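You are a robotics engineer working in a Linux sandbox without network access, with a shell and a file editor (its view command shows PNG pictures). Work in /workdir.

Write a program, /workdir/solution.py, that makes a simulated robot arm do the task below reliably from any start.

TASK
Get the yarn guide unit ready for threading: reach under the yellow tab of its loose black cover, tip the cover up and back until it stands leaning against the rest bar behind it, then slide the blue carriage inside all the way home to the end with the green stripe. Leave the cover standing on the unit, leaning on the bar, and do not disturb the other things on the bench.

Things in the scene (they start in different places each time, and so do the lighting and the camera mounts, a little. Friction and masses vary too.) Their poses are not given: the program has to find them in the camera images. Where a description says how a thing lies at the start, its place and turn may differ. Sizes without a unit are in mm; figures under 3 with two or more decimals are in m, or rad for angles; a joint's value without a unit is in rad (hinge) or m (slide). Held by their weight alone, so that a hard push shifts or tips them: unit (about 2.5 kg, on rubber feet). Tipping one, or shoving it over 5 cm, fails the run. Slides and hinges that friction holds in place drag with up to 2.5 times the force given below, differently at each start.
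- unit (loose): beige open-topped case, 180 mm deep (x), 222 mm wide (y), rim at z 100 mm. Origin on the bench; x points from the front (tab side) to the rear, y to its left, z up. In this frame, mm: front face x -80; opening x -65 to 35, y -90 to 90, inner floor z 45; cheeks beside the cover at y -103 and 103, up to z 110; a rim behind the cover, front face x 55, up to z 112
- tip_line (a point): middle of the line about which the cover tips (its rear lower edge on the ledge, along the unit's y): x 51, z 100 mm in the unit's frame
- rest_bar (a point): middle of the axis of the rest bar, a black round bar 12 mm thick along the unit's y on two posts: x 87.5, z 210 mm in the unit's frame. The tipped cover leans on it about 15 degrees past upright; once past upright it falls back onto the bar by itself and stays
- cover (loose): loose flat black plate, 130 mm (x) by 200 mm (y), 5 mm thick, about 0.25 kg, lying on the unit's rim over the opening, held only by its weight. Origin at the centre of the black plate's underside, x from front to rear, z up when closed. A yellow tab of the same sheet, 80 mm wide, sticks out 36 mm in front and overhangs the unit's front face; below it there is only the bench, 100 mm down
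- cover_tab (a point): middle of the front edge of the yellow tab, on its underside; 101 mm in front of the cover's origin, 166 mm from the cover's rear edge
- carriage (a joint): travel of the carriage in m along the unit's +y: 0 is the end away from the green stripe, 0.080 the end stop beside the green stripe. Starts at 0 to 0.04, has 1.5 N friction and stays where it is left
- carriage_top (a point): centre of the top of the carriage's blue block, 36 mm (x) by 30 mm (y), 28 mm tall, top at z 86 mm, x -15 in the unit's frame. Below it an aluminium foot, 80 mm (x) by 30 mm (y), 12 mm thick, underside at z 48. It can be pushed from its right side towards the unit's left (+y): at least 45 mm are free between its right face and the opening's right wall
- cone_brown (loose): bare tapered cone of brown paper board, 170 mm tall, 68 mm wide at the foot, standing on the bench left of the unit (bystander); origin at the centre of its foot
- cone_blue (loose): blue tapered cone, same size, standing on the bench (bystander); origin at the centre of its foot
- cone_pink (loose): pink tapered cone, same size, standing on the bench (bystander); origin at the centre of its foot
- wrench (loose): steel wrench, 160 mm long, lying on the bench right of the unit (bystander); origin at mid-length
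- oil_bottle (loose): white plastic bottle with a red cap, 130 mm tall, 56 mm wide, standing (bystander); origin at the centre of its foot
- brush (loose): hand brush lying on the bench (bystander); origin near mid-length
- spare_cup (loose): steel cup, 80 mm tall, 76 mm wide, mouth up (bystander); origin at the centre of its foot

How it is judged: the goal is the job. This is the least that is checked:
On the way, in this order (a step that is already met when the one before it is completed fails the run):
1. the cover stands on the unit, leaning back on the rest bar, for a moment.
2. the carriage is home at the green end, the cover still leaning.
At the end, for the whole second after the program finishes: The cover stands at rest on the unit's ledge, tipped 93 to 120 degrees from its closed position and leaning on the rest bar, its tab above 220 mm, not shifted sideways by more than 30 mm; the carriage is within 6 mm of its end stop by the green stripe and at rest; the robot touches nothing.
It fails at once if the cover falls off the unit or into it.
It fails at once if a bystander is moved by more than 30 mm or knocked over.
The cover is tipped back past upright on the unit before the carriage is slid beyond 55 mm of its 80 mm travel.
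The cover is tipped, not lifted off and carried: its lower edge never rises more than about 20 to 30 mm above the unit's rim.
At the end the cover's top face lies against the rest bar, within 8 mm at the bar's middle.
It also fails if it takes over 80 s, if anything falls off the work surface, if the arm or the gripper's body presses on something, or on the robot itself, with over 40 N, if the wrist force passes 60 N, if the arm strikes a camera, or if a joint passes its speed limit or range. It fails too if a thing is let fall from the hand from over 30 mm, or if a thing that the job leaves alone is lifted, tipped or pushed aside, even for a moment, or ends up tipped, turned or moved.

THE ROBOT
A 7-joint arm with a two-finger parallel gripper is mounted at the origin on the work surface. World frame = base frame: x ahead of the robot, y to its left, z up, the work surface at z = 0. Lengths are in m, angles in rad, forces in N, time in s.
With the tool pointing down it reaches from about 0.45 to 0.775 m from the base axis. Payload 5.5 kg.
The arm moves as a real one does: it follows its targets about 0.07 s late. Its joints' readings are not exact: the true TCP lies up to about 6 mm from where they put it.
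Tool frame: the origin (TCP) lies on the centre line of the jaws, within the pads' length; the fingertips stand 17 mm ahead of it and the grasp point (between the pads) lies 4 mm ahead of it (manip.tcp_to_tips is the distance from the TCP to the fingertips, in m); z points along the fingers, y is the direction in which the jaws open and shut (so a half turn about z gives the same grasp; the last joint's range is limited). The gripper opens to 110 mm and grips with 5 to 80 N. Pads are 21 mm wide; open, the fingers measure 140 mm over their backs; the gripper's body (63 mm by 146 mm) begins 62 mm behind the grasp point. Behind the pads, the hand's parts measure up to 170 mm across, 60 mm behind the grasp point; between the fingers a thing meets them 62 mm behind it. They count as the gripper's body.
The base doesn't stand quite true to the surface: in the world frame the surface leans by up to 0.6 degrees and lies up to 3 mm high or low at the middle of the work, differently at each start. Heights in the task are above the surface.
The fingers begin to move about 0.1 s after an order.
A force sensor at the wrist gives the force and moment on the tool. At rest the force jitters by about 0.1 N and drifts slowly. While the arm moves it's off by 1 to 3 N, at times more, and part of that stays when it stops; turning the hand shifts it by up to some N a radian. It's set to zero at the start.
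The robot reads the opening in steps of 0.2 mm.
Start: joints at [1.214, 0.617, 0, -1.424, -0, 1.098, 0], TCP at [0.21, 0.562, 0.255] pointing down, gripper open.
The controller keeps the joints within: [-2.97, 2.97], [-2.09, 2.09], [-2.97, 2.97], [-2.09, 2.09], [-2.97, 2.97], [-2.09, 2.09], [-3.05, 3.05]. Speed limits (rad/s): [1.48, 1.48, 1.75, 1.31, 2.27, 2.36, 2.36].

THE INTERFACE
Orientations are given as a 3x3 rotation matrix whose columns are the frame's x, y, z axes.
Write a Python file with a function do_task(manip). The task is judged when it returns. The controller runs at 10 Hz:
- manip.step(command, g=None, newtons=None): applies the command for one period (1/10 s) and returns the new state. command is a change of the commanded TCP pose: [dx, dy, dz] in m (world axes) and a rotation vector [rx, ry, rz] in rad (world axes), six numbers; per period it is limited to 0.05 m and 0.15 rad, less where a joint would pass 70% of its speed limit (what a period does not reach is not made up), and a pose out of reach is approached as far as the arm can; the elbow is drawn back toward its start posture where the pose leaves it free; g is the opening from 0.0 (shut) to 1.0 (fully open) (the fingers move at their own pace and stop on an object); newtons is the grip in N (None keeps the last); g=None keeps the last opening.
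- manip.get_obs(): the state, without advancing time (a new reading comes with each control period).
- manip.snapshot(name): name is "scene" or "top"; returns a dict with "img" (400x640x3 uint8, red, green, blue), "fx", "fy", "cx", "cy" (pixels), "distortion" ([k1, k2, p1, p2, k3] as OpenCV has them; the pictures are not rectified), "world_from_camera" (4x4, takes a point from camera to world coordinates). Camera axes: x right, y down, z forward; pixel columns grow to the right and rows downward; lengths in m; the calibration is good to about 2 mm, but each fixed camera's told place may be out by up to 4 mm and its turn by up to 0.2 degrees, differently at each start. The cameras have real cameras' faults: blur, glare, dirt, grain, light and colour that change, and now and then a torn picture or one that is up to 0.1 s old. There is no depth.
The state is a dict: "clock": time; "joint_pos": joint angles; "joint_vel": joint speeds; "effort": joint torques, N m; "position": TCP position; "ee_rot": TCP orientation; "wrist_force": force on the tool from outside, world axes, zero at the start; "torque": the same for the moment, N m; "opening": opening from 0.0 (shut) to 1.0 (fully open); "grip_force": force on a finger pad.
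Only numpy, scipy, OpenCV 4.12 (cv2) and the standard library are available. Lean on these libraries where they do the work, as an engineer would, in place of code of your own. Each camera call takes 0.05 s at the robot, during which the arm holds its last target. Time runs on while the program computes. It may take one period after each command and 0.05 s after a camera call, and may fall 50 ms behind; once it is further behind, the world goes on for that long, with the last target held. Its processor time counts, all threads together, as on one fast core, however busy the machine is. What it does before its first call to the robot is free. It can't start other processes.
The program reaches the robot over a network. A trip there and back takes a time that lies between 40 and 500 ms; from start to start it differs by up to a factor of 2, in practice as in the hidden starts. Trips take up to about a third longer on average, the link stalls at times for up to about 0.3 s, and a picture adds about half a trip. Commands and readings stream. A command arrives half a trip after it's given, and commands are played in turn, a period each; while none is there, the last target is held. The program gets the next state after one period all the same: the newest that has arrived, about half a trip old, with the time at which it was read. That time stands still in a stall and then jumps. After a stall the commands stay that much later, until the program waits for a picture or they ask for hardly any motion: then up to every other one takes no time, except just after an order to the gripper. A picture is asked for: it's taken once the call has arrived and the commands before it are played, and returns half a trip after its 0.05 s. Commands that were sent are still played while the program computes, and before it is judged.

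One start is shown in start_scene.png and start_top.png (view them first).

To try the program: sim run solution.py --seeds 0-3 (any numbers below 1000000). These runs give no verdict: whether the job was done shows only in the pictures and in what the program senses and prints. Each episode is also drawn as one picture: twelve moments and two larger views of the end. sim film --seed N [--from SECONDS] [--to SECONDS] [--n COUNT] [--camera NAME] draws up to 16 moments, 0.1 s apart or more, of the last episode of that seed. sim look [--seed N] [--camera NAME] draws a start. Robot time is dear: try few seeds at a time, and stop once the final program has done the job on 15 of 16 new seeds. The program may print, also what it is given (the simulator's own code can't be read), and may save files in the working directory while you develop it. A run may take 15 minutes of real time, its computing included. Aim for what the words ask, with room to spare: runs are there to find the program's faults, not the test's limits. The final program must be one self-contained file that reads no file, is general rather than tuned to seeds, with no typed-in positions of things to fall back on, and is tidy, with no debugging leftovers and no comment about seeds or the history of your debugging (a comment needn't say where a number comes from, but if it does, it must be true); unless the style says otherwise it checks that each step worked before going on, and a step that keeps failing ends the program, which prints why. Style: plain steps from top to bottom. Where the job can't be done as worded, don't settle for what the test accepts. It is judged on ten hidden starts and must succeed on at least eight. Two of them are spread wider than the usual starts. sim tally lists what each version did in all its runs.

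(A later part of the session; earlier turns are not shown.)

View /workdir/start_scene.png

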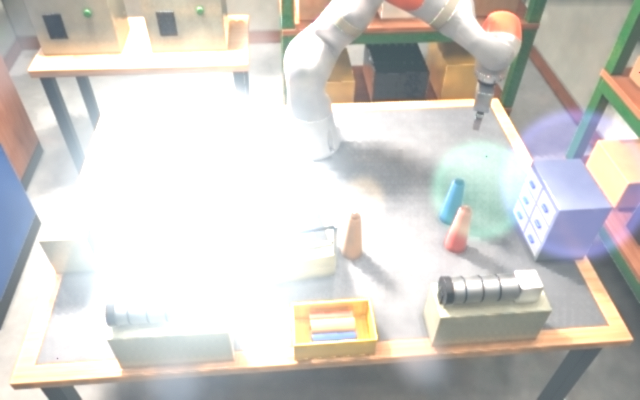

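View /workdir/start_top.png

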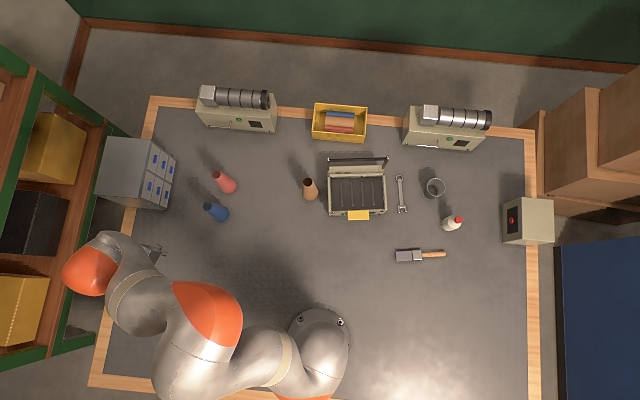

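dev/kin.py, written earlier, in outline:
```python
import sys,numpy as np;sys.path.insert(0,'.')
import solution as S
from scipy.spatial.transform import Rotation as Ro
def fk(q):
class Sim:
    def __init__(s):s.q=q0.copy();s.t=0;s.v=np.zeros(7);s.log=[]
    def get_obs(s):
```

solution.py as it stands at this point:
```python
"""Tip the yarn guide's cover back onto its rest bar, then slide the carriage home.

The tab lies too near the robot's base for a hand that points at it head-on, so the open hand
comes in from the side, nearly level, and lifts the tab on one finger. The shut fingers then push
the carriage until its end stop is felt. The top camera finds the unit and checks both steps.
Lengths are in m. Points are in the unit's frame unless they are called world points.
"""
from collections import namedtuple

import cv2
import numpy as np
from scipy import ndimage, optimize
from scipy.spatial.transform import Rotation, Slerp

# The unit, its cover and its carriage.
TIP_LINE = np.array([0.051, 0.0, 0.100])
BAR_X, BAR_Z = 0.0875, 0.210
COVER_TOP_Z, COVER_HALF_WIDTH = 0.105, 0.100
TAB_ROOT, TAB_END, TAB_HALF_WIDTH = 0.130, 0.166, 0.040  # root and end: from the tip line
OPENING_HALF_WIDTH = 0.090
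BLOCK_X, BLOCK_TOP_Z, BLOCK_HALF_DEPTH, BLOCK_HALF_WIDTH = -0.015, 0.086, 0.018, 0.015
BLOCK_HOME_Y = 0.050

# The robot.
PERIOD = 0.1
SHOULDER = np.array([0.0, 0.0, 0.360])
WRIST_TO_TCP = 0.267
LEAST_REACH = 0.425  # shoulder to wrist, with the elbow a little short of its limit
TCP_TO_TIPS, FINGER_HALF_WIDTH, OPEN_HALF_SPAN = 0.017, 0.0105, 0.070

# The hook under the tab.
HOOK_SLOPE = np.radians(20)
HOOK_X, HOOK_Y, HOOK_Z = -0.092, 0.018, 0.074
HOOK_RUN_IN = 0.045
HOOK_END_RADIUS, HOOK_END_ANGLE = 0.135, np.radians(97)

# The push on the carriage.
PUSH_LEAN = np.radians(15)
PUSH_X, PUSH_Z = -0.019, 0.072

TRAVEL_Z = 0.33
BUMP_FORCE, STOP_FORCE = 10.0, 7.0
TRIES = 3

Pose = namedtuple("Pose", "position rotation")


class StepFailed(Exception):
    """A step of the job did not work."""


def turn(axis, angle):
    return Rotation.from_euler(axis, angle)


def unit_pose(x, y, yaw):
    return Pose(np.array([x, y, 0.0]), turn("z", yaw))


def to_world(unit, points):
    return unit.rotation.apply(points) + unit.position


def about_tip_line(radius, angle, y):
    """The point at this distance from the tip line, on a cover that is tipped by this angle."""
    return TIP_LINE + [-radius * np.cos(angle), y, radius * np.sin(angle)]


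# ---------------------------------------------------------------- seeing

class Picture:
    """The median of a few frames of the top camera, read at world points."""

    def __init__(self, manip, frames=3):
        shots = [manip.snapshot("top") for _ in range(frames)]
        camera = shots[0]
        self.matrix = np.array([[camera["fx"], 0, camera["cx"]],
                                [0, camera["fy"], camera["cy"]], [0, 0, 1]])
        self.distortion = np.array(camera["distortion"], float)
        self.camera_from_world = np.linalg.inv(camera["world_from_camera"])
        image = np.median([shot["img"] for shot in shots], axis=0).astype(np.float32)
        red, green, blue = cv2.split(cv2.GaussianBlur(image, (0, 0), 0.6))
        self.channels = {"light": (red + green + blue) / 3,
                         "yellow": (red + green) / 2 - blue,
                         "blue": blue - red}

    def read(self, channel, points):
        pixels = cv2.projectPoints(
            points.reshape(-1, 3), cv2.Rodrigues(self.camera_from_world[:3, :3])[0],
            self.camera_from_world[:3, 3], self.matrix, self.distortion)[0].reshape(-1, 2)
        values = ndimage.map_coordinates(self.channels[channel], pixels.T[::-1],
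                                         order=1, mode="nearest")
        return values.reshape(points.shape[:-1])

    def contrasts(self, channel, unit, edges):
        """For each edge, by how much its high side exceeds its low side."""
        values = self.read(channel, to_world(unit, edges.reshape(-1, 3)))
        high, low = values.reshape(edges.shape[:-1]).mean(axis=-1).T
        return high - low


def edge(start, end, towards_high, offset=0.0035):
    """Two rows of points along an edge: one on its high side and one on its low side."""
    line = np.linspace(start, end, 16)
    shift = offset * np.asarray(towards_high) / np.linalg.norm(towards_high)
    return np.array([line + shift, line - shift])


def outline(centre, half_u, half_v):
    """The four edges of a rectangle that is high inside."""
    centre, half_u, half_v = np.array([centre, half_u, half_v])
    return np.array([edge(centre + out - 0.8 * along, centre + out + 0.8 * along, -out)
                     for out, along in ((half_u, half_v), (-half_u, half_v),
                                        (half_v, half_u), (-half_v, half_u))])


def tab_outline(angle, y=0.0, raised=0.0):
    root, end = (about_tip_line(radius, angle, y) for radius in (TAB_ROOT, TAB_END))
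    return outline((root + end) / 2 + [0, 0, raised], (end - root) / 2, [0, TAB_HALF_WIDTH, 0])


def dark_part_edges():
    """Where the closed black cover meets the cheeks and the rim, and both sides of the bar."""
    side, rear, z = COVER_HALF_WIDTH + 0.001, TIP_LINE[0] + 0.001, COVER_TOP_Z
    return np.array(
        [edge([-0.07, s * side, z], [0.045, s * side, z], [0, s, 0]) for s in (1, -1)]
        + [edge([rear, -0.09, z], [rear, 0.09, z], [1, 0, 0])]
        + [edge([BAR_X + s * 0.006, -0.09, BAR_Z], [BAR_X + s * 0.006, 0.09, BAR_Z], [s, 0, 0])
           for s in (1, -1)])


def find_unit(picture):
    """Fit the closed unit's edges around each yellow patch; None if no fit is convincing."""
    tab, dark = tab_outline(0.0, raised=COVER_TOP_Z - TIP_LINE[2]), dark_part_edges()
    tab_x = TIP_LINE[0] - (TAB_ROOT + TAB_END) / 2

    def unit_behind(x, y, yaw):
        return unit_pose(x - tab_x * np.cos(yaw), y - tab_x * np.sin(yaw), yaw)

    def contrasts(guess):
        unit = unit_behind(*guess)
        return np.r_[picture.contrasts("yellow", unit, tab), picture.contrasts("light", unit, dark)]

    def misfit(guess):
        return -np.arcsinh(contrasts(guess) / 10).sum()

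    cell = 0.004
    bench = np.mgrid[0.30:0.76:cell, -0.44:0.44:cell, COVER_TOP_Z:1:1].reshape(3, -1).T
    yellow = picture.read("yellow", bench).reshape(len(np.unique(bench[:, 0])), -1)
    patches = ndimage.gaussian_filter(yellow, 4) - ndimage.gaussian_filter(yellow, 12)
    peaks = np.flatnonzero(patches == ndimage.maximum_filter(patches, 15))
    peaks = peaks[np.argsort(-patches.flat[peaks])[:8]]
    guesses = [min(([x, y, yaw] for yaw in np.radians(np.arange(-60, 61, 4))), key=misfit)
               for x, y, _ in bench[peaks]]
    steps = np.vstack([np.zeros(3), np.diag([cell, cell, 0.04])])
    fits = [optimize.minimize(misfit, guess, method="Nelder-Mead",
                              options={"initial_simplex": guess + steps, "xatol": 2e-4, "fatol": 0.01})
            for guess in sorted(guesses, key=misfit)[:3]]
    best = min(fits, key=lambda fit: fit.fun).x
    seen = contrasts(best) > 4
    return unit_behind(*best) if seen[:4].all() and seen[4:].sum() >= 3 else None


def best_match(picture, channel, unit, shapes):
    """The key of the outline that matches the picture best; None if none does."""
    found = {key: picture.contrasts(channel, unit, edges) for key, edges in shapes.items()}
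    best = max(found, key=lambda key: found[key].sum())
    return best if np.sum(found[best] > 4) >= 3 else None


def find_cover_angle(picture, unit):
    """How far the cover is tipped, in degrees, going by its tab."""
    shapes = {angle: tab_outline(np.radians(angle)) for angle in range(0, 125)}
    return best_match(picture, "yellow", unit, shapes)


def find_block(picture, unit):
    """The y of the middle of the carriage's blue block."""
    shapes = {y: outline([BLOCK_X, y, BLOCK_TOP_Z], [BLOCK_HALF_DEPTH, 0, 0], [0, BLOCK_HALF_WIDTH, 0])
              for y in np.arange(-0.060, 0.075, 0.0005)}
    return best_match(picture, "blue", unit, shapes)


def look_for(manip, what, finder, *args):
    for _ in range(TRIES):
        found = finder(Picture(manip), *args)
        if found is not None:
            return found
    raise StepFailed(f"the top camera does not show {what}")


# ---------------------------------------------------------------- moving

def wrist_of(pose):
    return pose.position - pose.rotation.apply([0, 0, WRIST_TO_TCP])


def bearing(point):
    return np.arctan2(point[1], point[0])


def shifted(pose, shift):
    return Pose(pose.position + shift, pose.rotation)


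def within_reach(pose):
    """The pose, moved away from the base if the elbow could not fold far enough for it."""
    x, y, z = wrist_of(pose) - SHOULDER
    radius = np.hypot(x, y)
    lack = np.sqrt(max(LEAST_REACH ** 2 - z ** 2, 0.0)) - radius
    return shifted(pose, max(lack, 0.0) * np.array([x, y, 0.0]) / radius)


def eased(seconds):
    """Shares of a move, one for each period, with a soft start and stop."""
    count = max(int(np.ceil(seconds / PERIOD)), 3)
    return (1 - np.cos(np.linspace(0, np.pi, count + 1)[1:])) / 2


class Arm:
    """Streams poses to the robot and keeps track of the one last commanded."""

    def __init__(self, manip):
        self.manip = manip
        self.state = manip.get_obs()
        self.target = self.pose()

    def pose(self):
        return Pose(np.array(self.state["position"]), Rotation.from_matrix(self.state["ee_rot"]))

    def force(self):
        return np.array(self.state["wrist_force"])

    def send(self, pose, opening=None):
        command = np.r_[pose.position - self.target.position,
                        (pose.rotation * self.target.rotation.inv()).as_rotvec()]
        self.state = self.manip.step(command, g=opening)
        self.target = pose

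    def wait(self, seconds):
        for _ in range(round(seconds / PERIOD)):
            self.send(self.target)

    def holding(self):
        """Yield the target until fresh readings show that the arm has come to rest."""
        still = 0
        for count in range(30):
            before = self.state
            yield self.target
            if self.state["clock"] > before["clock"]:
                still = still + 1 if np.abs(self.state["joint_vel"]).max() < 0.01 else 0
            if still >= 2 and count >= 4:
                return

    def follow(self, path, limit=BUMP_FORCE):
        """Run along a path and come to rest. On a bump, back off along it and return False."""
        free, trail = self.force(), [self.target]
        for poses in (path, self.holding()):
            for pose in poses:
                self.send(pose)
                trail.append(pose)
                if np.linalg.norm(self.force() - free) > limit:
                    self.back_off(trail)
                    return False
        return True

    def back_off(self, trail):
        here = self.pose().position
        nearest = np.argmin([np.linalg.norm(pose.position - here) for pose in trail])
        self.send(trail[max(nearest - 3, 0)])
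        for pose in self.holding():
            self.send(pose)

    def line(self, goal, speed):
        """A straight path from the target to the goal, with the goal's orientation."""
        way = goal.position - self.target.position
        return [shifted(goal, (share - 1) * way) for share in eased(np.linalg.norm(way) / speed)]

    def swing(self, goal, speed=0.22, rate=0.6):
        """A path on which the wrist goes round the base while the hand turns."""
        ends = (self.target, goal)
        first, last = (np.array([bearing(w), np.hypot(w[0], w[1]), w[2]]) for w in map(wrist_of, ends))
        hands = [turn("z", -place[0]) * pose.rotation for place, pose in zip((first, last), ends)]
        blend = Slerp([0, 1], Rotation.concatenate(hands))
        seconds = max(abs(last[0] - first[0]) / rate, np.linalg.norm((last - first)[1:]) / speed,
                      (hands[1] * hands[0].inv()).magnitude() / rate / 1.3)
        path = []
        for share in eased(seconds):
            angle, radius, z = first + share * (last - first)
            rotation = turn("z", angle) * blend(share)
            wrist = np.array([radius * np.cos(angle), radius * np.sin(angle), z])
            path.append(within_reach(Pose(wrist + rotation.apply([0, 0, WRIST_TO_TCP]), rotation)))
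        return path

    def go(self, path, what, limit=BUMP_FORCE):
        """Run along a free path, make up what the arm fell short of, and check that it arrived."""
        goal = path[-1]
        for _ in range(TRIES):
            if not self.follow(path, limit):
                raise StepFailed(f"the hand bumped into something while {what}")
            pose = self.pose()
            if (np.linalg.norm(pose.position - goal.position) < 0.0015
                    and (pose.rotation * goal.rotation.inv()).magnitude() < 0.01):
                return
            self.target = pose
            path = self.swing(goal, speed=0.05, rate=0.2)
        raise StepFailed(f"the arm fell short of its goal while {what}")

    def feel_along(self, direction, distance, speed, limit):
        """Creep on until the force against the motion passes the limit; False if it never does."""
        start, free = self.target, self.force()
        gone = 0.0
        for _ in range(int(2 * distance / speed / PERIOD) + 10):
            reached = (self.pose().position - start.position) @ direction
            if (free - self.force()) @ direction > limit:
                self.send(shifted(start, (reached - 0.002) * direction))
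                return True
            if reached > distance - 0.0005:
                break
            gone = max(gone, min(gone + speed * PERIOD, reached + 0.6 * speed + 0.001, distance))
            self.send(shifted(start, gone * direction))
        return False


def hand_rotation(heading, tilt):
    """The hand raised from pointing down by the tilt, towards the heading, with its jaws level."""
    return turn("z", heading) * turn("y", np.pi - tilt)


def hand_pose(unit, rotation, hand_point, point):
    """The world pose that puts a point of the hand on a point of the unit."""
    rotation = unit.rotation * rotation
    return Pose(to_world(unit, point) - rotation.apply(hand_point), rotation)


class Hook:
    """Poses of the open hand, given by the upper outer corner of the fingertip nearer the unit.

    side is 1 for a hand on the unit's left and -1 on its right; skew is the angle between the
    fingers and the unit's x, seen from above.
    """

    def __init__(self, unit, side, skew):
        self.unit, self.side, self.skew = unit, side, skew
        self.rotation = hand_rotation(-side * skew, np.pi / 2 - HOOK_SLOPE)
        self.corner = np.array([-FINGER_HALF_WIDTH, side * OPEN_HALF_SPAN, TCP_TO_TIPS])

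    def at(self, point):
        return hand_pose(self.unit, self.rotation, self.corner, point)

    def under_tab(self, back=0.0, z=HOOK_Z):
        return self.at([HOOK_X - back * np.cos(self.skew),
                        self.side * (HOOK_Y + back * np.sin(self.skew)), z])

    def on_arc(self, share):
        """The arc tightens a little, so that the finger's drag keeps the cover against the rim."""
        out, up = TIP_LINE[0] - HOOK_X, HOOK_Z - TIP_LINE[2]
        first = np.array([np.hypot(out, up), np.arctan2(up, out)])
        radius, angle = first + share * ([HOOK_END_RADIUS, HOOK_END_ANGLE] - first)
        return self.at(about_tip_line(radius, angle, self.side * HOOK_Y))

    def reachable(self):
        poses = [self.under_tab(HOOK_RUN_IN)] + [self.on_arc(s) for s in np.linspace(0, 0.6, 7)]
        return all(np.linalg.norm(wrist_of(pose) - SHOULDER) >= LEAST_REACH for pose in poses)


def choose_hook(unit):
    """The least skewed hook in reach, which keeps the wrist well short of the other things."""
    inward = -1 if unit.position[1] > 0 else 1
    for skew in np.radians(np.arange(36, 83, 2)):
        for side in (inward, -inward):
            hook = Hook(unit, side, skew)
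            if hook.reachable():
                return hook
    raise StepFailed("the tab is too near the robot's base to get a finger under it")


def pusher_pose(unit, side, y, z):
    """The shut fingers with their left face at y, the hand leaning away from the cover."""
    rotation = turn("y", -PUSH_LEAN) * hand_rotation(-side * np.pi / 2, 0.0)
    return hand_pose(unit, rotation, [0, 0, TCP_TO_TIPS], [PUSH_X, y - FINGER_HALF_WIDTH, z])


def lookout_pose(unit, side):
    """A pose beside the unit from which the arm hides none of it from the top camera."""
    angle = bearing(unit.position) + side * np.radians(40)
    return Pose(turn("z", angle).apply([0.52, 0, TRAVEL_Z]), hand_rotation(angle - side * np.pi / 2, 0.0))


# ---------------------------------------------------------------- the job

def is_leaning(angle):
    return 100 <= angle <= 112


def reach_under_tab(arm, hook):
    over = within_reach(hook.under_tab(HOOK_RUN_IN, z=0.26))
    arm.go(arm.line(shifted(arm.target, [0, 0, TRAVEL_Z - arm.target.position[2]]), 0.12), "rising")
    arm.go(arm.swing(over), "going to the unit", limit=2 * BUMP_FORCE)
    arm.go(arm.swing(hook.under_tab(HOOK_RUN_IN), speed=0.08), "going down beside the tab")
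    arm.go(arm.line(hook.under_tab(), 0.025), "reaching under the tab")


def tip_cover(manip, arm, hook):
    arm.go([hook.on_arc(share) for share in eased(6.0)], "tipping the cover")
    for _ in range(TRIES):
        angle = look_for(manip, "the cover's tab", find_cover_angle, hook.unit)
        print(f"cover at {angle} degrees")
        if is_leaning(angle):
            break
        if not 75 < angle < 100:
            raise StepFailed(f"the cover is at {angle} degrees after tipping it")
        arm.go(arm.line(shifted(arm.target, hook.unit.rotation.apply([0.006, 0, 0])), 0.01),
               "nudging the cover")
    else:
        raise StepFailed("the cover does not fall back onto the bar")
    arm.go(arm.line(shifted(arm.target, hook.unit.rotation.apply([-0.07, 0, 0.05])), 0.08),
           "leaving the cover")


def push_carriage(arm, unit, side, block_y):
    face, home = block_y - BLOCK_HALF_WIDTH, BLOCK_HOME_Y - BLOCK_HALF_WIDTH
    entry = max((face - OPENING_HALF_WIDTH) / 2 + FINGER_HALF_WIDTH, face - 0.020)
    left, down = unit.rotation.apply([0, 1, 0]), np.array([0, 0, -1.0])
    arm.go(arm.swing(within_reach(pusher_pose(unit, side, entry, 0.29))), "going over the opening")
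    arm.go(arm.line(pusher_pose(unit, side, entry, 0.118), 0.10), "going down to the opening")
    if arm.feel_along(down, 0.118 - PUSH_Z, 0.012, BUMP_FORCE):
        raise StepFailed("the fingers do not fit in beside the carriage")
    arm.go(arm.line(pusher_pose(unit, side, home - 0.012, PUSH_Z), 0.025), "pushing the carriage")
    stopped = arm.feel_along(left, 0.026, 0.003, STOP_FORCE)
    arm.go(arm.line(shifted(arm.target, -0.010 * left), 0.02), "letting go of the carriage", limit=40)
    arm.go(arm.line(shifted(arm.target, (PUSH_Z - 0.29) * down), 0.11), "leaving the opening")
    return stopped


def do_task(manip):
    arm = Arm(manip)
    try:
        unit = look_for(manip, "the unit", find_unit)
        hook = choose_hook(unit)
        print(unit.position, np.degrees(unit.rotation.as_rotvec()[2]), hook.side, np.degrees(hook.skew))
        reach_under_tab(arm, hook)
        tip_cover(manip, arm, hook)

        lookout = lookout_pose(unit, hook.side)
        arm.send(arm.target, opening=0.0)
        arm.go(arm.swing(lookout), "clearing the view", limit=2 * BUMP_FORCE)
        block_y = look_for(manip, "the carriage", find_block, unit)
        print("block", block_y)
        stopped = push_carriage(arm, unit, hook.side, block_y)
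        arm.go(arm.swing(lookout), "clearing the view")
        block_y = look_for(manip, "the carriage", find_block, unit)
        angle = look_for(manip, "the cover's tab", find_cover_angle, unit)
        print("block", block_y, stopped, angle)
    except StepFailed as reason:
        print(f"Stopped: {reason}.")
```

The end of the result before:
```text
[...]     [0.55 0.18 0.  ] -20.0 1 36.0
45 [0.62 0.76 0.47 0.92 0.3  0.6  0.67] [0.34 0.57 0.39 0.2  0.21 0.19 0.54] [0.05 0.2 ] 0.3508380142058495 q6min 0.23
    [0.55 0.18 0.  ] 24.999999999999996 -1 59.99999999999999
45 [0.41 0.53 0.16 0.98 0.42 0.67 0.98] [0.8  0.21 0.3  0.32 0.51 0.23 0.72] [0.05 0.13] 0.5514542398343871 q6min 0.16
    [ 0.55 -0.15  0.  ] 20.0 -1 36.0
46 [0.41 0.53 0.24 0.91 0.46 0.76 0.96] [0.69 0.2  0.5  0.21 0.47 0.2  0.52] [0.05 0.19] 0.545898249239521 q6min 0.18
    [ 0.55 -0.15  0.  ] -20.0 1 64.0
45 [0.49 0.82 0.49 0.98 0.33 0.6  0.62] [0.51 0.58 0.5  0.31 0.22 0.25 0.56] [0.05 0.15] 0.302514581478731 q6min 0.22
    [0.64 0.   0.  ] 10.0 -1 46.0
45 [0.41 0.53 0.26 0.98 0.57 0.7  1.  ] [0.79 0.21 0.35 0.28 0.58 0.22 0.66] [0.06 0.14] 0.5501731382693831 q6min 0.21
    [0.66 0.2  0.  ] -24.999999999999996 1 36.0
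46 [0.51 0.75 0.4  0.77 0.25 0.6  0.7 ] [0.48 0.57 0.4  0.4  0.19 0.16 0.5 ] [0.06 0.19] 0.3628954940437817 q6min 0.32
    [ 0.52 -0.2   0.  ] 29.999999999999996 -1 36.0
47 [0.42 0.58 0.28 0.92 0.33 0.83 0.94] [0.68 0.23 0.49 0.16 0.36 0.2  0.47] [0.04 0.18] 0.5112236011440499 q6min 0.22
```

```bash
cd /workdir; cat > dev/kin2.py <<'E'
from kin import *
go=S.Arm.go
def g(s,path,what,**k):
    go(s,path,what,**k);print('  %-30s'%what,s.manip.q,fk(s.manip.q)[3][3])
S.Arm.go=g
for x,y,yaw in [(.55,0,0),(.64,0,10)]:
    u=S.unit_pose(x,y,np.radians(yaw));m=Sim()
    S.look_for=lambda manip,what,f,*a:{S.find_unit:u,S.find_cover_angle:105,S.find_block:-.02}[f]
    S.do_task(m)
E
PYTHONPATH=dev python3 dev/kin2.py
```

```text
Traceback (most recent call last):
  File "/workdir/dev/kin2.py", line 1, in <module>
    from kin import *
  File "/workdir/dev/kin.py", line 2, in <module>
    import solution as S
  File "/workdir/solution.py", line 10, in <module>
    import cv2
ModuleNotFoundError: No module named 'cv2'
```

```bash
cd /workdir; python3 dev/kin2.py
```

```text
[0.55 0.   0.  ] 0.0 1 74.0
  rising                         [ 1.21  0.55  0.   -1.33 -0.    1.26 -0.  ] [0.08 0.2  0.72]
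  going to the unit              [ 1.68  1.15 -1.22 -2.04 -0.15  0.98  1.93] [-0.04  0.38  0.53]
  going down beside the tab      [ 1.64  1.6  -1.04 -1.92  0.29  0.88  1.92] [-0.03  0.42  0.35]
  reaching under the tab         [ 1.6   1.66 -1.08 -1.97  0.38  0.78  1.81] [-0.01  0.42  0.32]
  tipping the cover              [ 1.29  1.43 -1.34 -1.7   0.14  0.88  1.6 ] [0.11 0.4  0.42]
cover at 105 degrees
  leaving the cover              [ 1.46  1.34 -1.42 -1.89  0.1   0.88  1.56] [0.04 0.41 0.46]
  clearing the view              [ 1.32  0.49 -0.87 -1.6   0.39  1.23  1.26] [0.05 0.19 0.73]
block -0.02
  going over the opening         [ 0.6   0.41 -0.93 -1.82  0.51  0.87  1.03] [0.14 0.09 0.75]
  going down to the opening      [ 0.34  0.65 -0.6  -1.94  0.84  0.51  0.73] [0.24 0.08 0.69]
  pushing the carriage           [ 0.44  0.73 -0.52 -1.96  0.93  0.4   0.81] [0.25 0.12 0.67]
  letting go of the carriage     [ 0.48  0.73 -0.53 -1.96  0.92  0.4   0.85] [0.25 0.13 0.67]
  leaving the opening            [ 0.8   0.4  -0.93 -1.83  0.44  0.84  1.27] [0.11 0.12 0.75]
  clearing the view              [ 1.17  0.43 -0.63 -1.6   0.26  1.2   1.36] [0.07 0.16 0.74]
block -0.02 False 105
[0.64 0.   0.  ] 10.0 -1 46.0
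  rising                         [ 1.21  0.55  0.   -1.33 -0.    1.26 -0.  ] [0.08 0.2  0.72]
  going to the unit              [-0.59  0.62 -0.11 -2.05  1.37  1.35 -2.66] [ 0.2  -0.13  0.7 ]
  going down beside the tab      [-0.48  1.09 -0.22 -1.97  1.57  1.41 -3.05] [ 0.33 -0.17  0.55]
  reaching under the tab         [-0.34  1.1  -0.25 -1.97  1.69  1.43 -3.03] [ 0.35 -0.13  0.55]
  tipping the cover              [-0.16  0.84 -0.28 -1.71  1.68  1.32 -2.48] [ 0.31 -0.05  0.64]
cover at 105 degrees
  leaving the cover              [-0.17  0.66 -0.34 -1.9   1.6   1.37 -2.49] [ 0.25 -0.04  0.69]
  clearing the view              [-0.2   0.44 -0.67 -1.6   0.29  1.2  -1.8 ] [ 0.17 -0.04  0.74]
block -0.02
  going over the opening         [-0.01  0.5  -0.18 -1.5   0.22  0.91 -2.02] [ 0.2  -0.    0.73]
  going down to the opening      [-0.21  0.73  0.1  -1.62  0.03  0.54 -1.91] [ 0.27 -0.06  0.67]
  pushing the carriage           [-0.21  0.8   0.28 -1.68 -0.35  0.44 -1.48] [ 0.3  -0.06  0.65]
  letting go of the carriage     [-0.18  0.8   0.28 -1.69 -0.37  0.44 -1.43] [ 0.3  -0.06  0.65]
  leaving the opening            [-0.14  0.46  0.22 -1.57 -0.08  0.87 -1.66] [ 0.18 -0.03  0.74]
  clearing the view              [-0.46  0.38 -0.32 -1.6   0.13  1.18 -1.67] [ 0.14 -0.07  0.75]
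block -0.02 False 105
```

```bash
cd /workdir; python3 - <<'E'
s=open('solution.py').read()
def rep(a,b):
    global s
    assert a in s,a
    s=s.replace(a,b)
rep('''turn("z", heading) * turn("y", np.pi - tilt)''','''turn("z", heading) * turn("y", np.pi - tilt) * turn("z", np.pi)''')
rep("np.array([-FINGER_HALF_WIDTH, side * OPEN_HALF_SPAN, TCP_TO_TIPS])","np.array([FINGER_HALF_WIDTH, -side * OPEN_HALF_SPAN, TCP_TO_TIPS])")
a=s.index("def eased(");b=s.index("class Arm")
s=s[:a]+'''def paced(pose_at, speed, rate=0.75):
    """One pose for each period along pose_at(0..1), at this mean speed, starting and ending softly."""
    marks = [pose_at(share) for share in np.linspace(0, 1, 9)]
    seconds = sum(max(np.linalg.norm(b.position - a.position) / speed,
                      (b.rotation * a.rotation.inv()).magnitude() / rate)
                  for a, b in zip(marks, marks[1:]))
    phases = np.linspace(0, np.pi, max(int(np.ceil(seconds / PERIOD)), 3) + 1)[1:]
    return [pose_at((1 - np.cos(phase)) / 2) for phase in phases]


'''+s[b:]
rep("return [shifted(goal, (share - 1) * way) for share in eased(np.linalg.norm(way) / speed)]","return paced(lambda share: shifted(goal, (share - 1) * way), speed)")
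rep("speed=0.22, rate=0.6","speed=0.20")
a=s.index("        seconds = max(abs(last");b=s.index("    def go(")
s=s[:a]+'''
        def pose_at(share):
            angle, radius, z = first + share * (last - first)
            rotation = turn("z", angle) * blend(share)
            wrist = np.array([radius * np.cos(angle), radius * np.sin(angle), z])
            return within_reach(Pose(wrist + rotation.apply([0, 0, WRIST_TO_TCP]), rotation))

        return paced(pose_at, speed)

'''+s[b:]
rep("speed=0.05, rate=0.2","speed=0.05")
rep("[hook.on_arc(share) for share in eased(6.0)]","paced(hook.on_arc, 0.045)")
open('solution.py','w').write(s)
E
python3 dev/kin2.py; python3 dev/kin.py
```

```text
[0.55 0.   0.  ] 0.0 1 74.0
  rising                         [ 1.21  0.55  0.   -1.33 -0.    1.26 -0.  ] [0.08 0.2  0.72]
  going to the unit              [ 1.05  0.64 -0.32 -2.04 -0.86  1.34 -0.52] [0.13 0.22 0.7 ]
  going down beside the tab      [ 1.06  1.12 -0.32 -1.92 -0.78  1.08 -0.31] [0.18 0.33 0.54]
  reaching under the tab         [ 1.05  1.14 -0.4  -1.97 -0.82  0.97 -0.31] [0.19 0.33 0.53]
  tipping the cover              [ 0.85  0.89 -0.49 -1.7  -0.9   1.16 -0.77] [0.21 0.25 0.62]
cover at 105 degrees
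  leaving the cover              [ 0.96  0.7  -0.5  -1.89 -0.93  1.22 -0.73] [0.16 0.22 0.68]
  clearing the view              [ 0.66  0.37  0.05 -1.6  -0.02  1.17 -1.56] [0.12 0.09 0.75]
block -0.02
  going over the opening         [ 0.08  0.29 -0.26 -1.82  0.16  0.8  -1.83] [0.12 0.01 0.76]
  going down to the opening      [-0.16  0.57  0.03 -1.94  0.05  0.37 -1.76] [ 0.22 -0.04  0.71]
  pushing the carriage           [-0.12  0.67  0.19 -1.96 -0.43  0.29 -1.17] [ 0.26 -0.03  0.69]
  letting go of the carriage     [-0.08  0.67  0.18 -1.96 -0.44  0.29 -1.12] [ 0.26 -0.02  0.69]
  leaving the opening            [-0.01  0.27  0.09 -1.83 -0.06  0.79 -1.47] [ 0.11 -0.    0.76]
  clearing the view              [ 0.57  0.37  0.16 -1.6  -0.06  1.17 -1.52] [0.13 0.08 0.75]
block -0.02 False 105
[0.64 0.   0.  ] 10.0 -1 46.0
  rising                         [ 1.21  0.55  0.   -1.33 -0.    1.26 -0.  ] [0.08 0.2  0.72]
  going to the unit              [-0.28  0.67 -0.48 -2.05  1.48  1.55  0.45] [ 0.25 -0.07  0.69]
  going down beside the tab      [-0.42  1.11 -0.29 -1.97  1.6   1.48  0.09] [ 0.34 -0.15  0.55]
  reaching under the tab         [-0.37  1.09 -0.22 -1.97  1.67  1.4   0.11] [ 0.35 -0.14  0.55]
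  tipping the cover              [-0.21  0.83 -0.21 -1.71  1.64  1.27  0.66] [ 0.3  -0.07  0.64]
cover at 105 degrees
  leaving the cover              [-0.21  0.65 -0.29 -1.9   1.58  1.35  0.65] [ 0.25 -0.05  0.69]
  clearing the view              [-0.01  0.53 -0.97 -1.6   0.46  1.25  1.21] [ 0.21 -0.    0.72]
block -0.02
  going over the opening         [ 0.3   0.57 -0.65 -1.5   0.53  0.98  0.91] [0.22 0.07 0.71]
  going down to the opening      [ 0.21  0.79 -0.5  -1.62  0.73  0.66  0.73] [0.29 0.06 0.66]
  pushing the carriage           [ 0.33  0.84 -0.47 -1.68  0.79  0.54  0.78] [0.3  0.1  0.64]
  letting go of the carriage     [ 0.36  0.84 -0.47 -1.69  0.79  0.53  0.81] [0.29 0.11 0.64]
  leaving the opening            [ 0.52  0.54 -0.71 -1.57  0.51  0.94  1.06] [0.19 0.11 0.72]
  clearing the view              [-0.    0.54 -0.99 -1.6   0.47  1.26  1.2 ] [ 0.22 -0.    0.72]
block -0.02 False 105
    [0.55 0.   0.  ] 0.0 1 74.0
47 [0.41 0.55 0.17 0.98 0.31 0.65 0.62] [0.32 0.22 0.27 0.33 0.38 0.17 0.32] [0.03 0.11] 0.5339863580422849 q6min 0.14
    [0.53 0.   0.  ] 0.0 1 76.0
47 [0.41 0.54 0.17 0.98 0.3  0.66 0.63] [0.31 0.22 0.26 0.33 0.37 0.17 0.33] [0.03 0.11] 0.5371019977407878 q6min 0.12
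    [0.55 0.18 0.  ] -20.0 1 36.0
47 [0.43 0.55 0.15 0.92 0.34 0.7  0.5 ] [0.16 0.21 0.27 0.28 0.36 0.15 0.28] [0.03 0.11] 0.5313360135966383 q6min 0.17
    [0.55 0.18 0.  ] 24.999999999999996 -1 59.99999999999999
48 [0.41 0.53 0.32 0.98 0.48 0.79 0.41] [0.32 0.2  0.29 0.22 0.39 0.15 0.27] [0.03 0.12] 0.5466614522377649 q6min 0.2
    [ 0.55 -0.15  0.  ] 20.0 -1 36.0
49 [0.41 0.56 0.36 0.91 0.49 0.86 0.38] [0.38 0.18 0.29 0.17 0.32 0.16 0.29] [0.03 0.12] 0.5256118769301024 q6min 0.24
    [ 0.55 -0.15  0.  ] -20.0 1 64.0
48 [0.41 0.57 0.21 0.98 0.32 0.64 0.59] [0.28 0.24 0.29 0.27 0.4  0.16 0.32] [0.03 0.1 ] 0.5193868590645075 q6min 0.15
    [0.64 0.   0.  ] 10.0 -1 46.0
49 [0.41 0.53 0.33 0.98 0.56 0.75 0.4 ] [0.33 0.2  0.29 0.2  0.41 0.15 0.22] [0.03 0.12] 0.5456135105621528 q6min 0.25
    [0.66 0.2  0.  ] -24.999999999999996 1 36.0
47 [0.41 0.61 0.16 0.77 0.29 0.72 0.5 ] [0.16 0.29 0.28 0.22 0.3  0.15 0.25] [0.03 0.1 ] 0.48167596470171725 q6min 0.26
    [ 0.52 -0.2   0.  ] 29.999999999999996 -1 36.0
50 [0.41 0.59 0.37 0.92 0.42 0.94 0.38] [0.42 0.19 0.3  0.16 0.26 0.2  0.31] [0.03 0.11] 0.49717823588906906 q6min 0.28
```

```bash
cd /workdir; cat > dev/tail.py <<'E'

_job = do_task
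def do_task(manip):
    import pickle, sys
    log = {'steps': [], 'shots': []}
    class Proxy:
        def get_obs(self): return manip.get_obs()
        def step(self, c, g=None, newtons=None):
            o = manip.step(c, g=g, newtons=newtons)
            f, names = sys._getframe(1), []
            me = f.f_locals['self']
            what = ''
            while f:
                if f.f_code.co_name == 'go': what = f.f_locals['what']
                if f.f_code.co_name == 'feel_along' and not what: what = 'feel'
                f = f.f_back
            log['steps'].append((what, np.array(c), o, me.target.position + c[:3])); return o
        def snapshot(self, n):
            s = manip.snapshot(n); log['shots'].append((len(log['steps']), s)); return s
    try: _job(Proxy())
    finally:
        name = 'data/r_%08d.pkl' % (int(abs(log['shots'][0][1]['world_from_camera'][0, 3]) * 1e8) % 10**8)
        print(name); pickle.dump(log, open(name, 'wb'))
E
cat solution.py dev/tail.py > dev/logged.py; time sim run dev/logged.py --seeds 0
```

```text
seed 0: ran (56.43 s, 0.6 s of it while the program computed)
  peaks (forces smoothed over 0.04 s; joint_speed as a share of its limit): {'wrist_N': 16.34, 'joint_speed': 0.42}
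  printed:
    [ 0.59664125 -0.07562372  0.        ] -16.844176913353984 1 52.0
    cover at 105 degrees
    block -0.008499999999999952
    block 0.0495000000000001 True 105
    data/r_23561736.pkl
seed 0 drawn, picture: /workdir/pics/film_9_0.png
1 run

real	1m6.319s
user	0m0.041s
sys	0m0.010s
```

View /workdir/pics/film_9_0.png

```bash
cd /workdir; cat > dev/log.py <<'E'
import pickle,sys,numpy as np,itertools
np.set_printoptions(precision=2,suppress=True,linewidth=200)
L=pickle.load(open(sys.argv[1],'rb'))
for w,g in itertools.groupby(L['steps'],lambda s:s[0]):
    g=list(g);F=np.array([s[2]['wrist_force'] for s in g]);o=g[-1][2]
    print('%-28s t %.1f-%.1f dFmax %.1f Fend'%(w,g[0][2]['clock'],o['clock'],np.linalg.norm(F-F[0],axis=1).max()),F[-1],'err',(o['position']-g[-1][3])*1e3,'q',np.array(o['joint_pos']))
    if len(sys.argv)>2 and any(a in w for a in sys.argv[2:]):
        for s in g:print('     %.2f'%s[2]['clock'],s[2]['position']*1e3,(s[3]-s[2]['position'])*1e3,s[2]['wrist_force'])
E
python3 dev/log.py data/r_23561736.pkl feel letting
```

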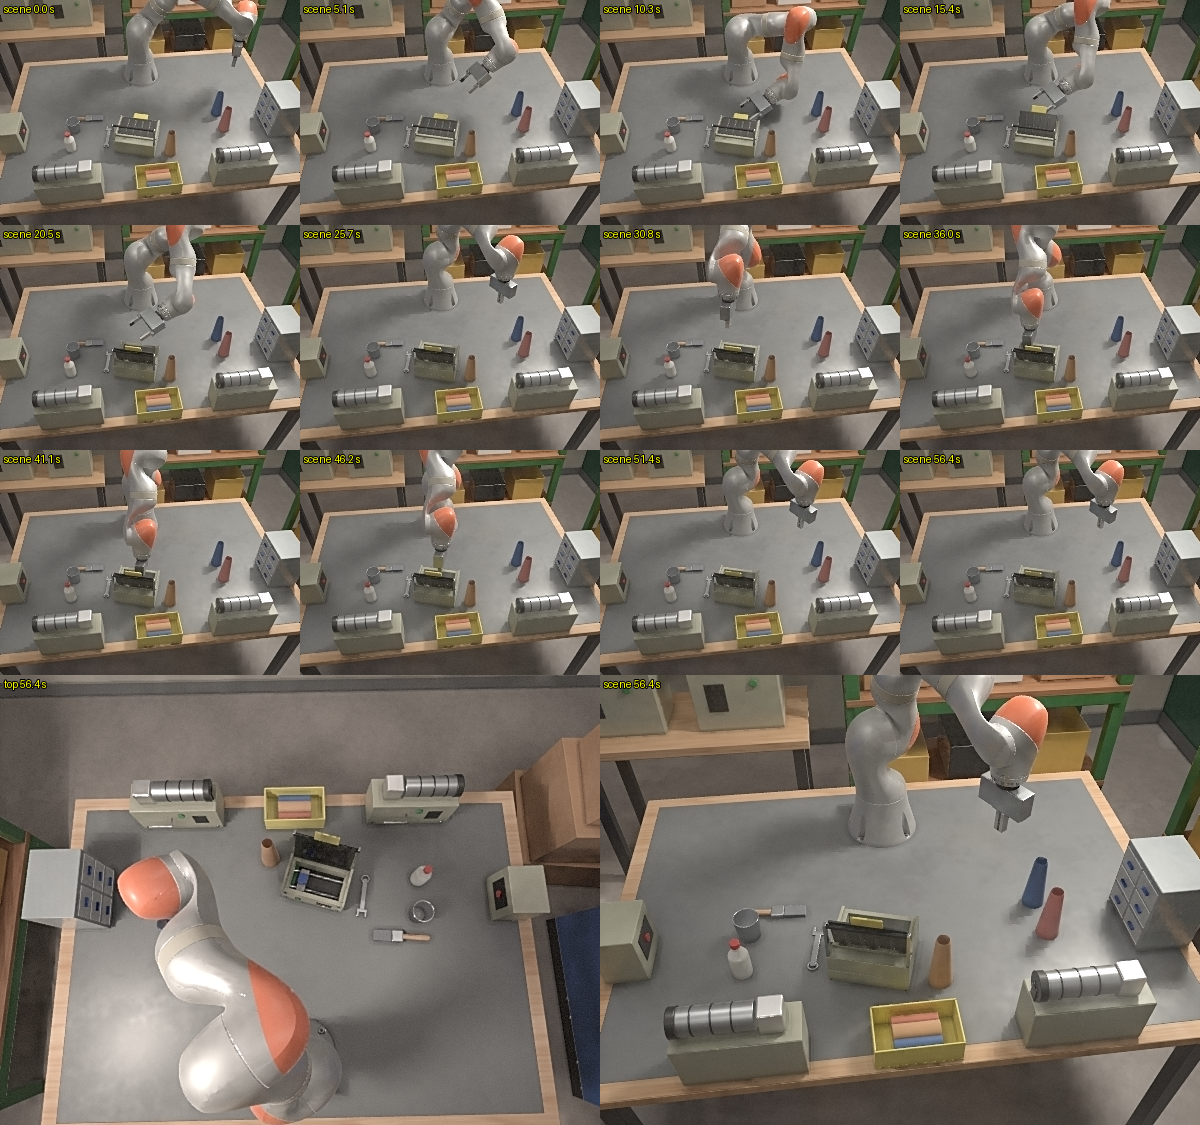

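```text
rising                       t 1.5-2.6 dFmax 2.7 Fend [-0.12  0.17 -0.08] err [ 0.01 -0.02 -0.01] q [ 1.21  0.55 -0.   -1.33  0.    1.26  0.  ]
going to the unit            t 2.7-6.2 dFmax 2.4 Fend [-0.47 -0.48 -0.85] err [ 0.02 -0.02 -0.  ] q [ 0.96  0.66 -0.42 -2.05 -1.04  1.17 -0.57]
going down beside the tab    t 6.3-9.4 dFmax 1.3 Fend [-0.53 -0.74 -0.51] err [-0.    0.   -0.03] q [ 0.97  1.14 -0.39 -1.96 -1.01  0.94 -0.26]
reaching under the tab       t 9.6-12.1 dFmax 0.7 Fend [-0.33 -0.67 -0.77] err [-0.01 -0.04 -0.03] q [ 0.95  1.18 -0.49 -1.99 -1.05  0.83 -0.25]
tipping the cover            t 12.3-18.5 dFmax 2.6 Fend [-0.4  -0.76 -0.72] err [-0.03 -0.07 -0.02] q [ 0.73  0.91 -0.61 -1.75 -1.08  0.89 -0.76]
leaving the cover            t 19.7-22.4 dFmax 1.1 Fend [-0.39 -0.48 -0.62] err [-0.   -0.02 -0.01] q [ 0.85  0.72 -0.62 -1.93 -1.1   0.97 -0.74]
                             t 22.5-22.5 dFmax 0.0 Fend [-0.3  -0.48 -0.79] err [-0.02 -0.04 -0.03] q [ 0.85  0.72 -0.62 -1.93 -1.1   0.97 -0.74]
clearing the view            t 22.6-25.0 dFmax 3.0 Fend [-0.87 -0.01  0.11] err [-0.01 -0.01 -0.03] q [ 0.58  0.37 -0.01 -1.6   0.    1.17 -1.57]
going over the opening       t 26.4-31.5 dFmax 4.8 Fend [-0.01  0.13  0.2 ] err [ 0.01 -0.05 -0.01] q [-0.12  0.37 -0.11 -1.7   0.02  0.82 -1.5 ]
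going down to the opening    t 31.5-34.0 dFmax 1.3 Fend [-0.19  0.2   0.16] err [ 0.04 -0.03  0.03] q [-0.16  0.63 -0.05 -1.82  0.01  0.43 -1.48]
feel                         t 34.2-38.4 dFmax 0.4 Fend [ 0.02 -0.04  0.1 ] err [-0.02 -0.03  0.13] q [-0.18  0.72 -0.03 -1.82 -0.01  0.34 -1.46]
     34.17 [ 558.61 -120.54  134.4 ] [-0.02  0.01 -1.18] [0.01 0.19 0.33]
     34.29 [ 558.6  -120.56  134.4 ] [-0.    0.04 -2.38] [0.04 0.17 0.07]
     34.36 [ 558.62 -120.57  134.43] [-0.02  0.04 -3.61] [0.11 0.23 0.2 ]
     34.39 [ 558.59 -120.56  134.4 ] [ 0.    0.03 -4.78] [-0.05  0.16  0.24]
     34.60 [ 558.6  -120.57  133.6 ] [ 0.    0.05 -5.18] [-0.06  0.03  0.31]
     34.70 [ 558.59 -120.58  132.42] [ 0.    0.05 -5.2 ] [-0.01  0.19  0.25]
     34.80 [ 558.59 -120.55  131.22] [ 0.01  0.03 -5.2 ] [-0.06  0.32  0.07]
     34.90 [ 558.6  -120.56  130.01] [-0.01  0.04 -5.19] [-0.29  0.2   0.17]
     35.00 [ 558.63 -120.54  128.86] [-0.03  0.02 -5.24] [-0.04  0.04 -0.08]
     35.08 [ 558.6  -120.57  127.91] [ 0.    0.04 -5.49] [0.14 0.01 0.06]
     35.17 [ 558.59 -120.55  126.82] [ 0.01  0.03 -5.6 ] [-0.04  0.15 -0.01]
     35.29 [ 558.57 -120.57  125.29] [ 0.03  0.04 -5.27] [-0.34  0.1   0.3 ]
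     35.40 [ 558.59 -120.53  123.99] [ 0.01  0.   -5.17] [-0.01  0.04 -0.01]
     35.48 [ 558.62 -120.53  122.99] [-0.02 -0.   -5.37] [-0.14 -0.04  0.19]
     35.56 [ 558.61 -120.55  122.11] [-0.02  0.02 -5.69] [ 0.09 -0.2   0.16]
     35.69 [ 558.61 -120.56  120.54] [-0.01  0.03 -5.32] [0.15 0.14 0.2 ]
     35.79 [ 558.6  -120.56  119.31] [-0.    0.03 -5.29] [0.02 0.37 0.16]
     35.89 [ 558.62 -120.56  118.13] [-0.02  0.03 -5.31] [-0.06  0.1   0.33]
     35.99 [ 558.61 -120.56  116.93] [-0.02  0.03 -5.31] [-0.02  0.    0.28]
     36.07 [ 558.59 -120.53  116.01] [ 0.01  0.   -5.59] [0.27 0.34 0.24]
     36.17 [ 558.59 -120.55  114.82] [ 0.01  0.02 -5.6 ] [0.07 0.13 0.26]
     36.27 [ 558.59 -120.54  113.51] [ 0.    0.01 -5.49] [0.02 0.18 0.25]
     36.40 [ 558.58 -120.52  112.  ] [ 0.02 -0.01 -5.17] [-0.02  0.31 -0.03]
     36.48 [ 558.58 -120.56  111.  ] [ 0.02  0.03 -5.38] [ 0.16  0.08 -0.01]
     36.58 [ 558.6  -120.57  109.82] [-0.    0.05 -5.4 ] [0.03 0.18 0.35]
     36.67 [ 558.6  -120.55  108.71] [-0.01  0.02 -5.49] [0.16 0.1  0.11]
     36.80 [ 558.61 -120.51  107.22] [-0.01 -0.01 -5.2 ] [-0.01  0.15  0.22]
     36.88 [ 558.59 -120.54  106.22] [ 0.01  0.02 -5.4 ] [-0.01  0.3   0.15]
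     36.98 [ 558.62 -120.58  105.14] [-0.02  0.06 -5.52] [0.08 0.29 0.3 ]
     37.09 [ 558.59 -120.54  103.71] [ 0.01  0.01 -5.28] [0.09 0.07 0.22]
     37.17 [ 558.62 -120.55  102.74] [-0.03  0.02 -5.52] [-0.01 -0.04  0.19]
     37.30 [ 558.62 -120.56  101.25] [-0.02  0.03 -5.23] [ 0.08 -0.09  0.04]
     37.34 [ 558.59 -120.58  100.72] [ 0.01  0.05 -5.9 ] [0.08 0.19 0.36]
     37.47 [ 558.59 -120.54   99.2 ] [ 0.01  0.01 -5.58] [-0.01  0.23 -0.01]
     37.58 [ 558.62 -120.54   97.94] [-0.02  0.01 -5.52] [ 0.01 -0.    0.07]
     37.70 [ 558.62 -120.56   96.44] [-0.02  0.04 -5.22] [-0.02 -0.07  0.11]
     37.79 [ 558.64 -120.54   95.34] [-0.04  0.02 -5.32] [-0.14  0.09  0.27]
     37.83 [ 558.59 -120.56   94.81] [ 0.01  0.04 -5.99] [-0.02  0.25  0.2 ]
     37.98 [ 558.6  -120.58   93.02] [-0.01  0.05 -4.6 ] [0.12 0.05 0.11]
     38.10 [ 558.56 -120.55   91.6 ] [ 0.04  0.02 -3.18] [0.07 0.03 0.55]
     38.19 [ 558.62 -120.55   90.52] [-0.02  0.03 -2.1 ] [ 0.11 -0.1   0.24]
     38.26 [ 558.58 -120.54   89.71] [ 0.01  0.02 -1.29] [-0.02  0.22  0.03]
     38.40 [ 558.57 -120.56   88.55] [ 0.02  0.03 -0.13] [ 0.02 -0.04  0.1 ]
pushing the carriage         t 38.5-41.6 dFmax 4.3 Fend [ 0.14 -2.52  2.41] err [ 0.13 -0.22  0.11] q [-0.01  0.74 -0.08 -1.79 -0.02  0.36 -1.32]
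feel                         t 41.7-43.9 dFmax 9.5 Fend [ -3.47 -10.96   5.57] err [0.74 1.9  0.08] q [-0.01  0.74 -0.07 -1.79 -0.04  0.37 -1.3 ]
     41.69 [577.95 -57.14  88.49] [ 0.01  0.55 -0.07] [-0.05 -2.57  2.67]
     41.79 [577.99 -57.09  88.53] [ 0.05  0.78 -0.11] [-0.06 -2.56  2.46]
     41.83 [577.96 -57.14  88.5 ] [ 0.17  1.12 -0.08] [ 0.11 -2.59  2.49]
     41.98 [578.02 -56.95  88.53] [ 0.19  1.22 -0.11] [ 0.08 -2.65  2.43]
     42.10 [578.11 -56.61  88.52] [ 0.2   1.17 -0.1 ] [-0.2  -2.62  2.65]
     42.17 [578.19 -56.42  88.52] [ 0.19  1.26 -0.1 ] [ 0.1  -2.7   2.38]
     42.28 [578.24 -56.12  88.5 ] [ 0.24  1.25 -0.08] [-0.07 -2.65  2.59]
     42.33 [578.34 -55.98  88.54] [ 0.23  1.4  -0.12] [-0.31 -2.85  2.58]
     42.48 [578.44 -55.56  88.54] [ 0.21  1.27 -0.12] [-0.09 -2.8   2.67]
     42.58 [578.52 -55.27  88.52] [ 0.21  1.26 -0.1 ] [-0.25 -2.68  2.92]
     42.68 [578.63 -54.99  88.55] [ 0.2   1.27 -0.12] [ 0.02 -2.75  2.5 ]
     42.80 [578.7  -54.63  88.5 ] [ 0.21  1.2  -0.08] [-0.04 -2.62  2.64]
     42.90 [578.83 -54.33  88.54] [ 0.17  1.19 -0.12] [-0.16 -2.44  2.67]
     42.98 [578.86 -54.1   88.5 ] [ 0.22  1.24 -0.08] [-0.05 -2.62  2.81]
     43.08 [578.95 -53.82  88.51] [ 0.22  1.25 -0.09] [-0.22 -2.67  2.73]
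     43.20 [579.05 -53.5   88.51] [ 0.21  1.21 -0.09] [-0.21 -2.48  2.54]
     43.30 [579.16 -53.17  88.5 ] [ 0.19  1.17 -0.08] [-0.1 -2.8  2.9]
     43.39 [579.25 -52.9   88.54] [ 0.18  1.19 -0.12] [-0.18 -2.64  2.45]
     43.49 [579.32 -52.61  88.51] [ 0.2   1.19 -0.09] [-0.12 -2.52  2.58]
     43.60 [579.4  -52.31  88.51] [ 0.2   1.17 -0.09] [-0.34 -2.63  2.76]
     43.69 [579.48 -52.11  88.51] [ 0.21  1.26 -0.09] [-0.79 -4.4   3.24]
     43.79 [579.51 -52.05  88.5 ] [ 0.27  1.49 -0.08] [-1.89 -7.    4.16]
     43.88 [579.5  -51.96  88.49] [ 0.36  1.68 -0.07] [-2.63 -9.3   4.86]
     43.94 [579.53 -51.93  88.5 ] [-0.74 -1.9  -0.08] [ -3.47 -10.96   5.57]
letting go of the carriage   t 44.1-45.1 dFmax 17.2 Fend [ 0.07  0.11 -0.09] err [ 0.   -0.03 -0.01] q [-0.04  0.73 -0.06 -1.79 -0.04  0.36 -1.32]
     44.08 [579.59 -51.82  88.52] [-1.   -2.65 -0.1 ] [ -4.71 -14.46   6.69]
     44.19 [579.67 -51.52  88.52] [-1.6  -4.7  -0.09] [ -3.72 -13.02   5.97]
     44.26 [579.62 -51.66  88.51] [-2.28 -6.96 -0.09] [-0.78 -5.14  3.11]
     44.40 [578.7 -54.1  88.4] [-2.09 -6.91  0.02] [-0.24 -0.14 -0.13]
     44.48 [578.48 -54.86  88.39] [-2.39 -7.9   0.03] [0.01 0.71 0.07]
     44.59 [577.84 -57.02  88.42] [-1.95 -6.38 -0.  ] [0.47 0.14 0.45]
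     44.70 [577.08 -59.61  88.42] [-1.19 -3.8   0.  ] [-0.04  0.28 -0.13]
     44.77 [576.58 -61.14  88.4 ] [-0.69 -2.27  0.02] [-0.09  0.09  0.07]
     44.90 [576.04 -63.07  88.45] [-0.15 -0.34 -0.03] [-0.07  0.18  0.22]
     45.00 [575.9  -63.48  88.41] [-0.    0.08  0.01] [0.18 0.15 0.08]
     45.09 [575.89 -63.43  88.41] [-0.    0.03  0.01] [ 0.07  0.11 -0.09]
leaving the opening          t 45.2-47.6 dFmax 2.7 Fend [-0.08 -0.06  0.04] err [ 0.02 -0.05  0.01] q [-0.05  0.38 -0.05 -1.67 -0.05  0.83 -1.34]
clearing the view            t 47.7-52.5 dFmax 2.3 Fend [-0.73 -0.16  0.19] err [ 0.   -0.02  0.  ] q [ 0.51  0.37  0.08 -1.6  -0.03  1.17 -1.54]
```

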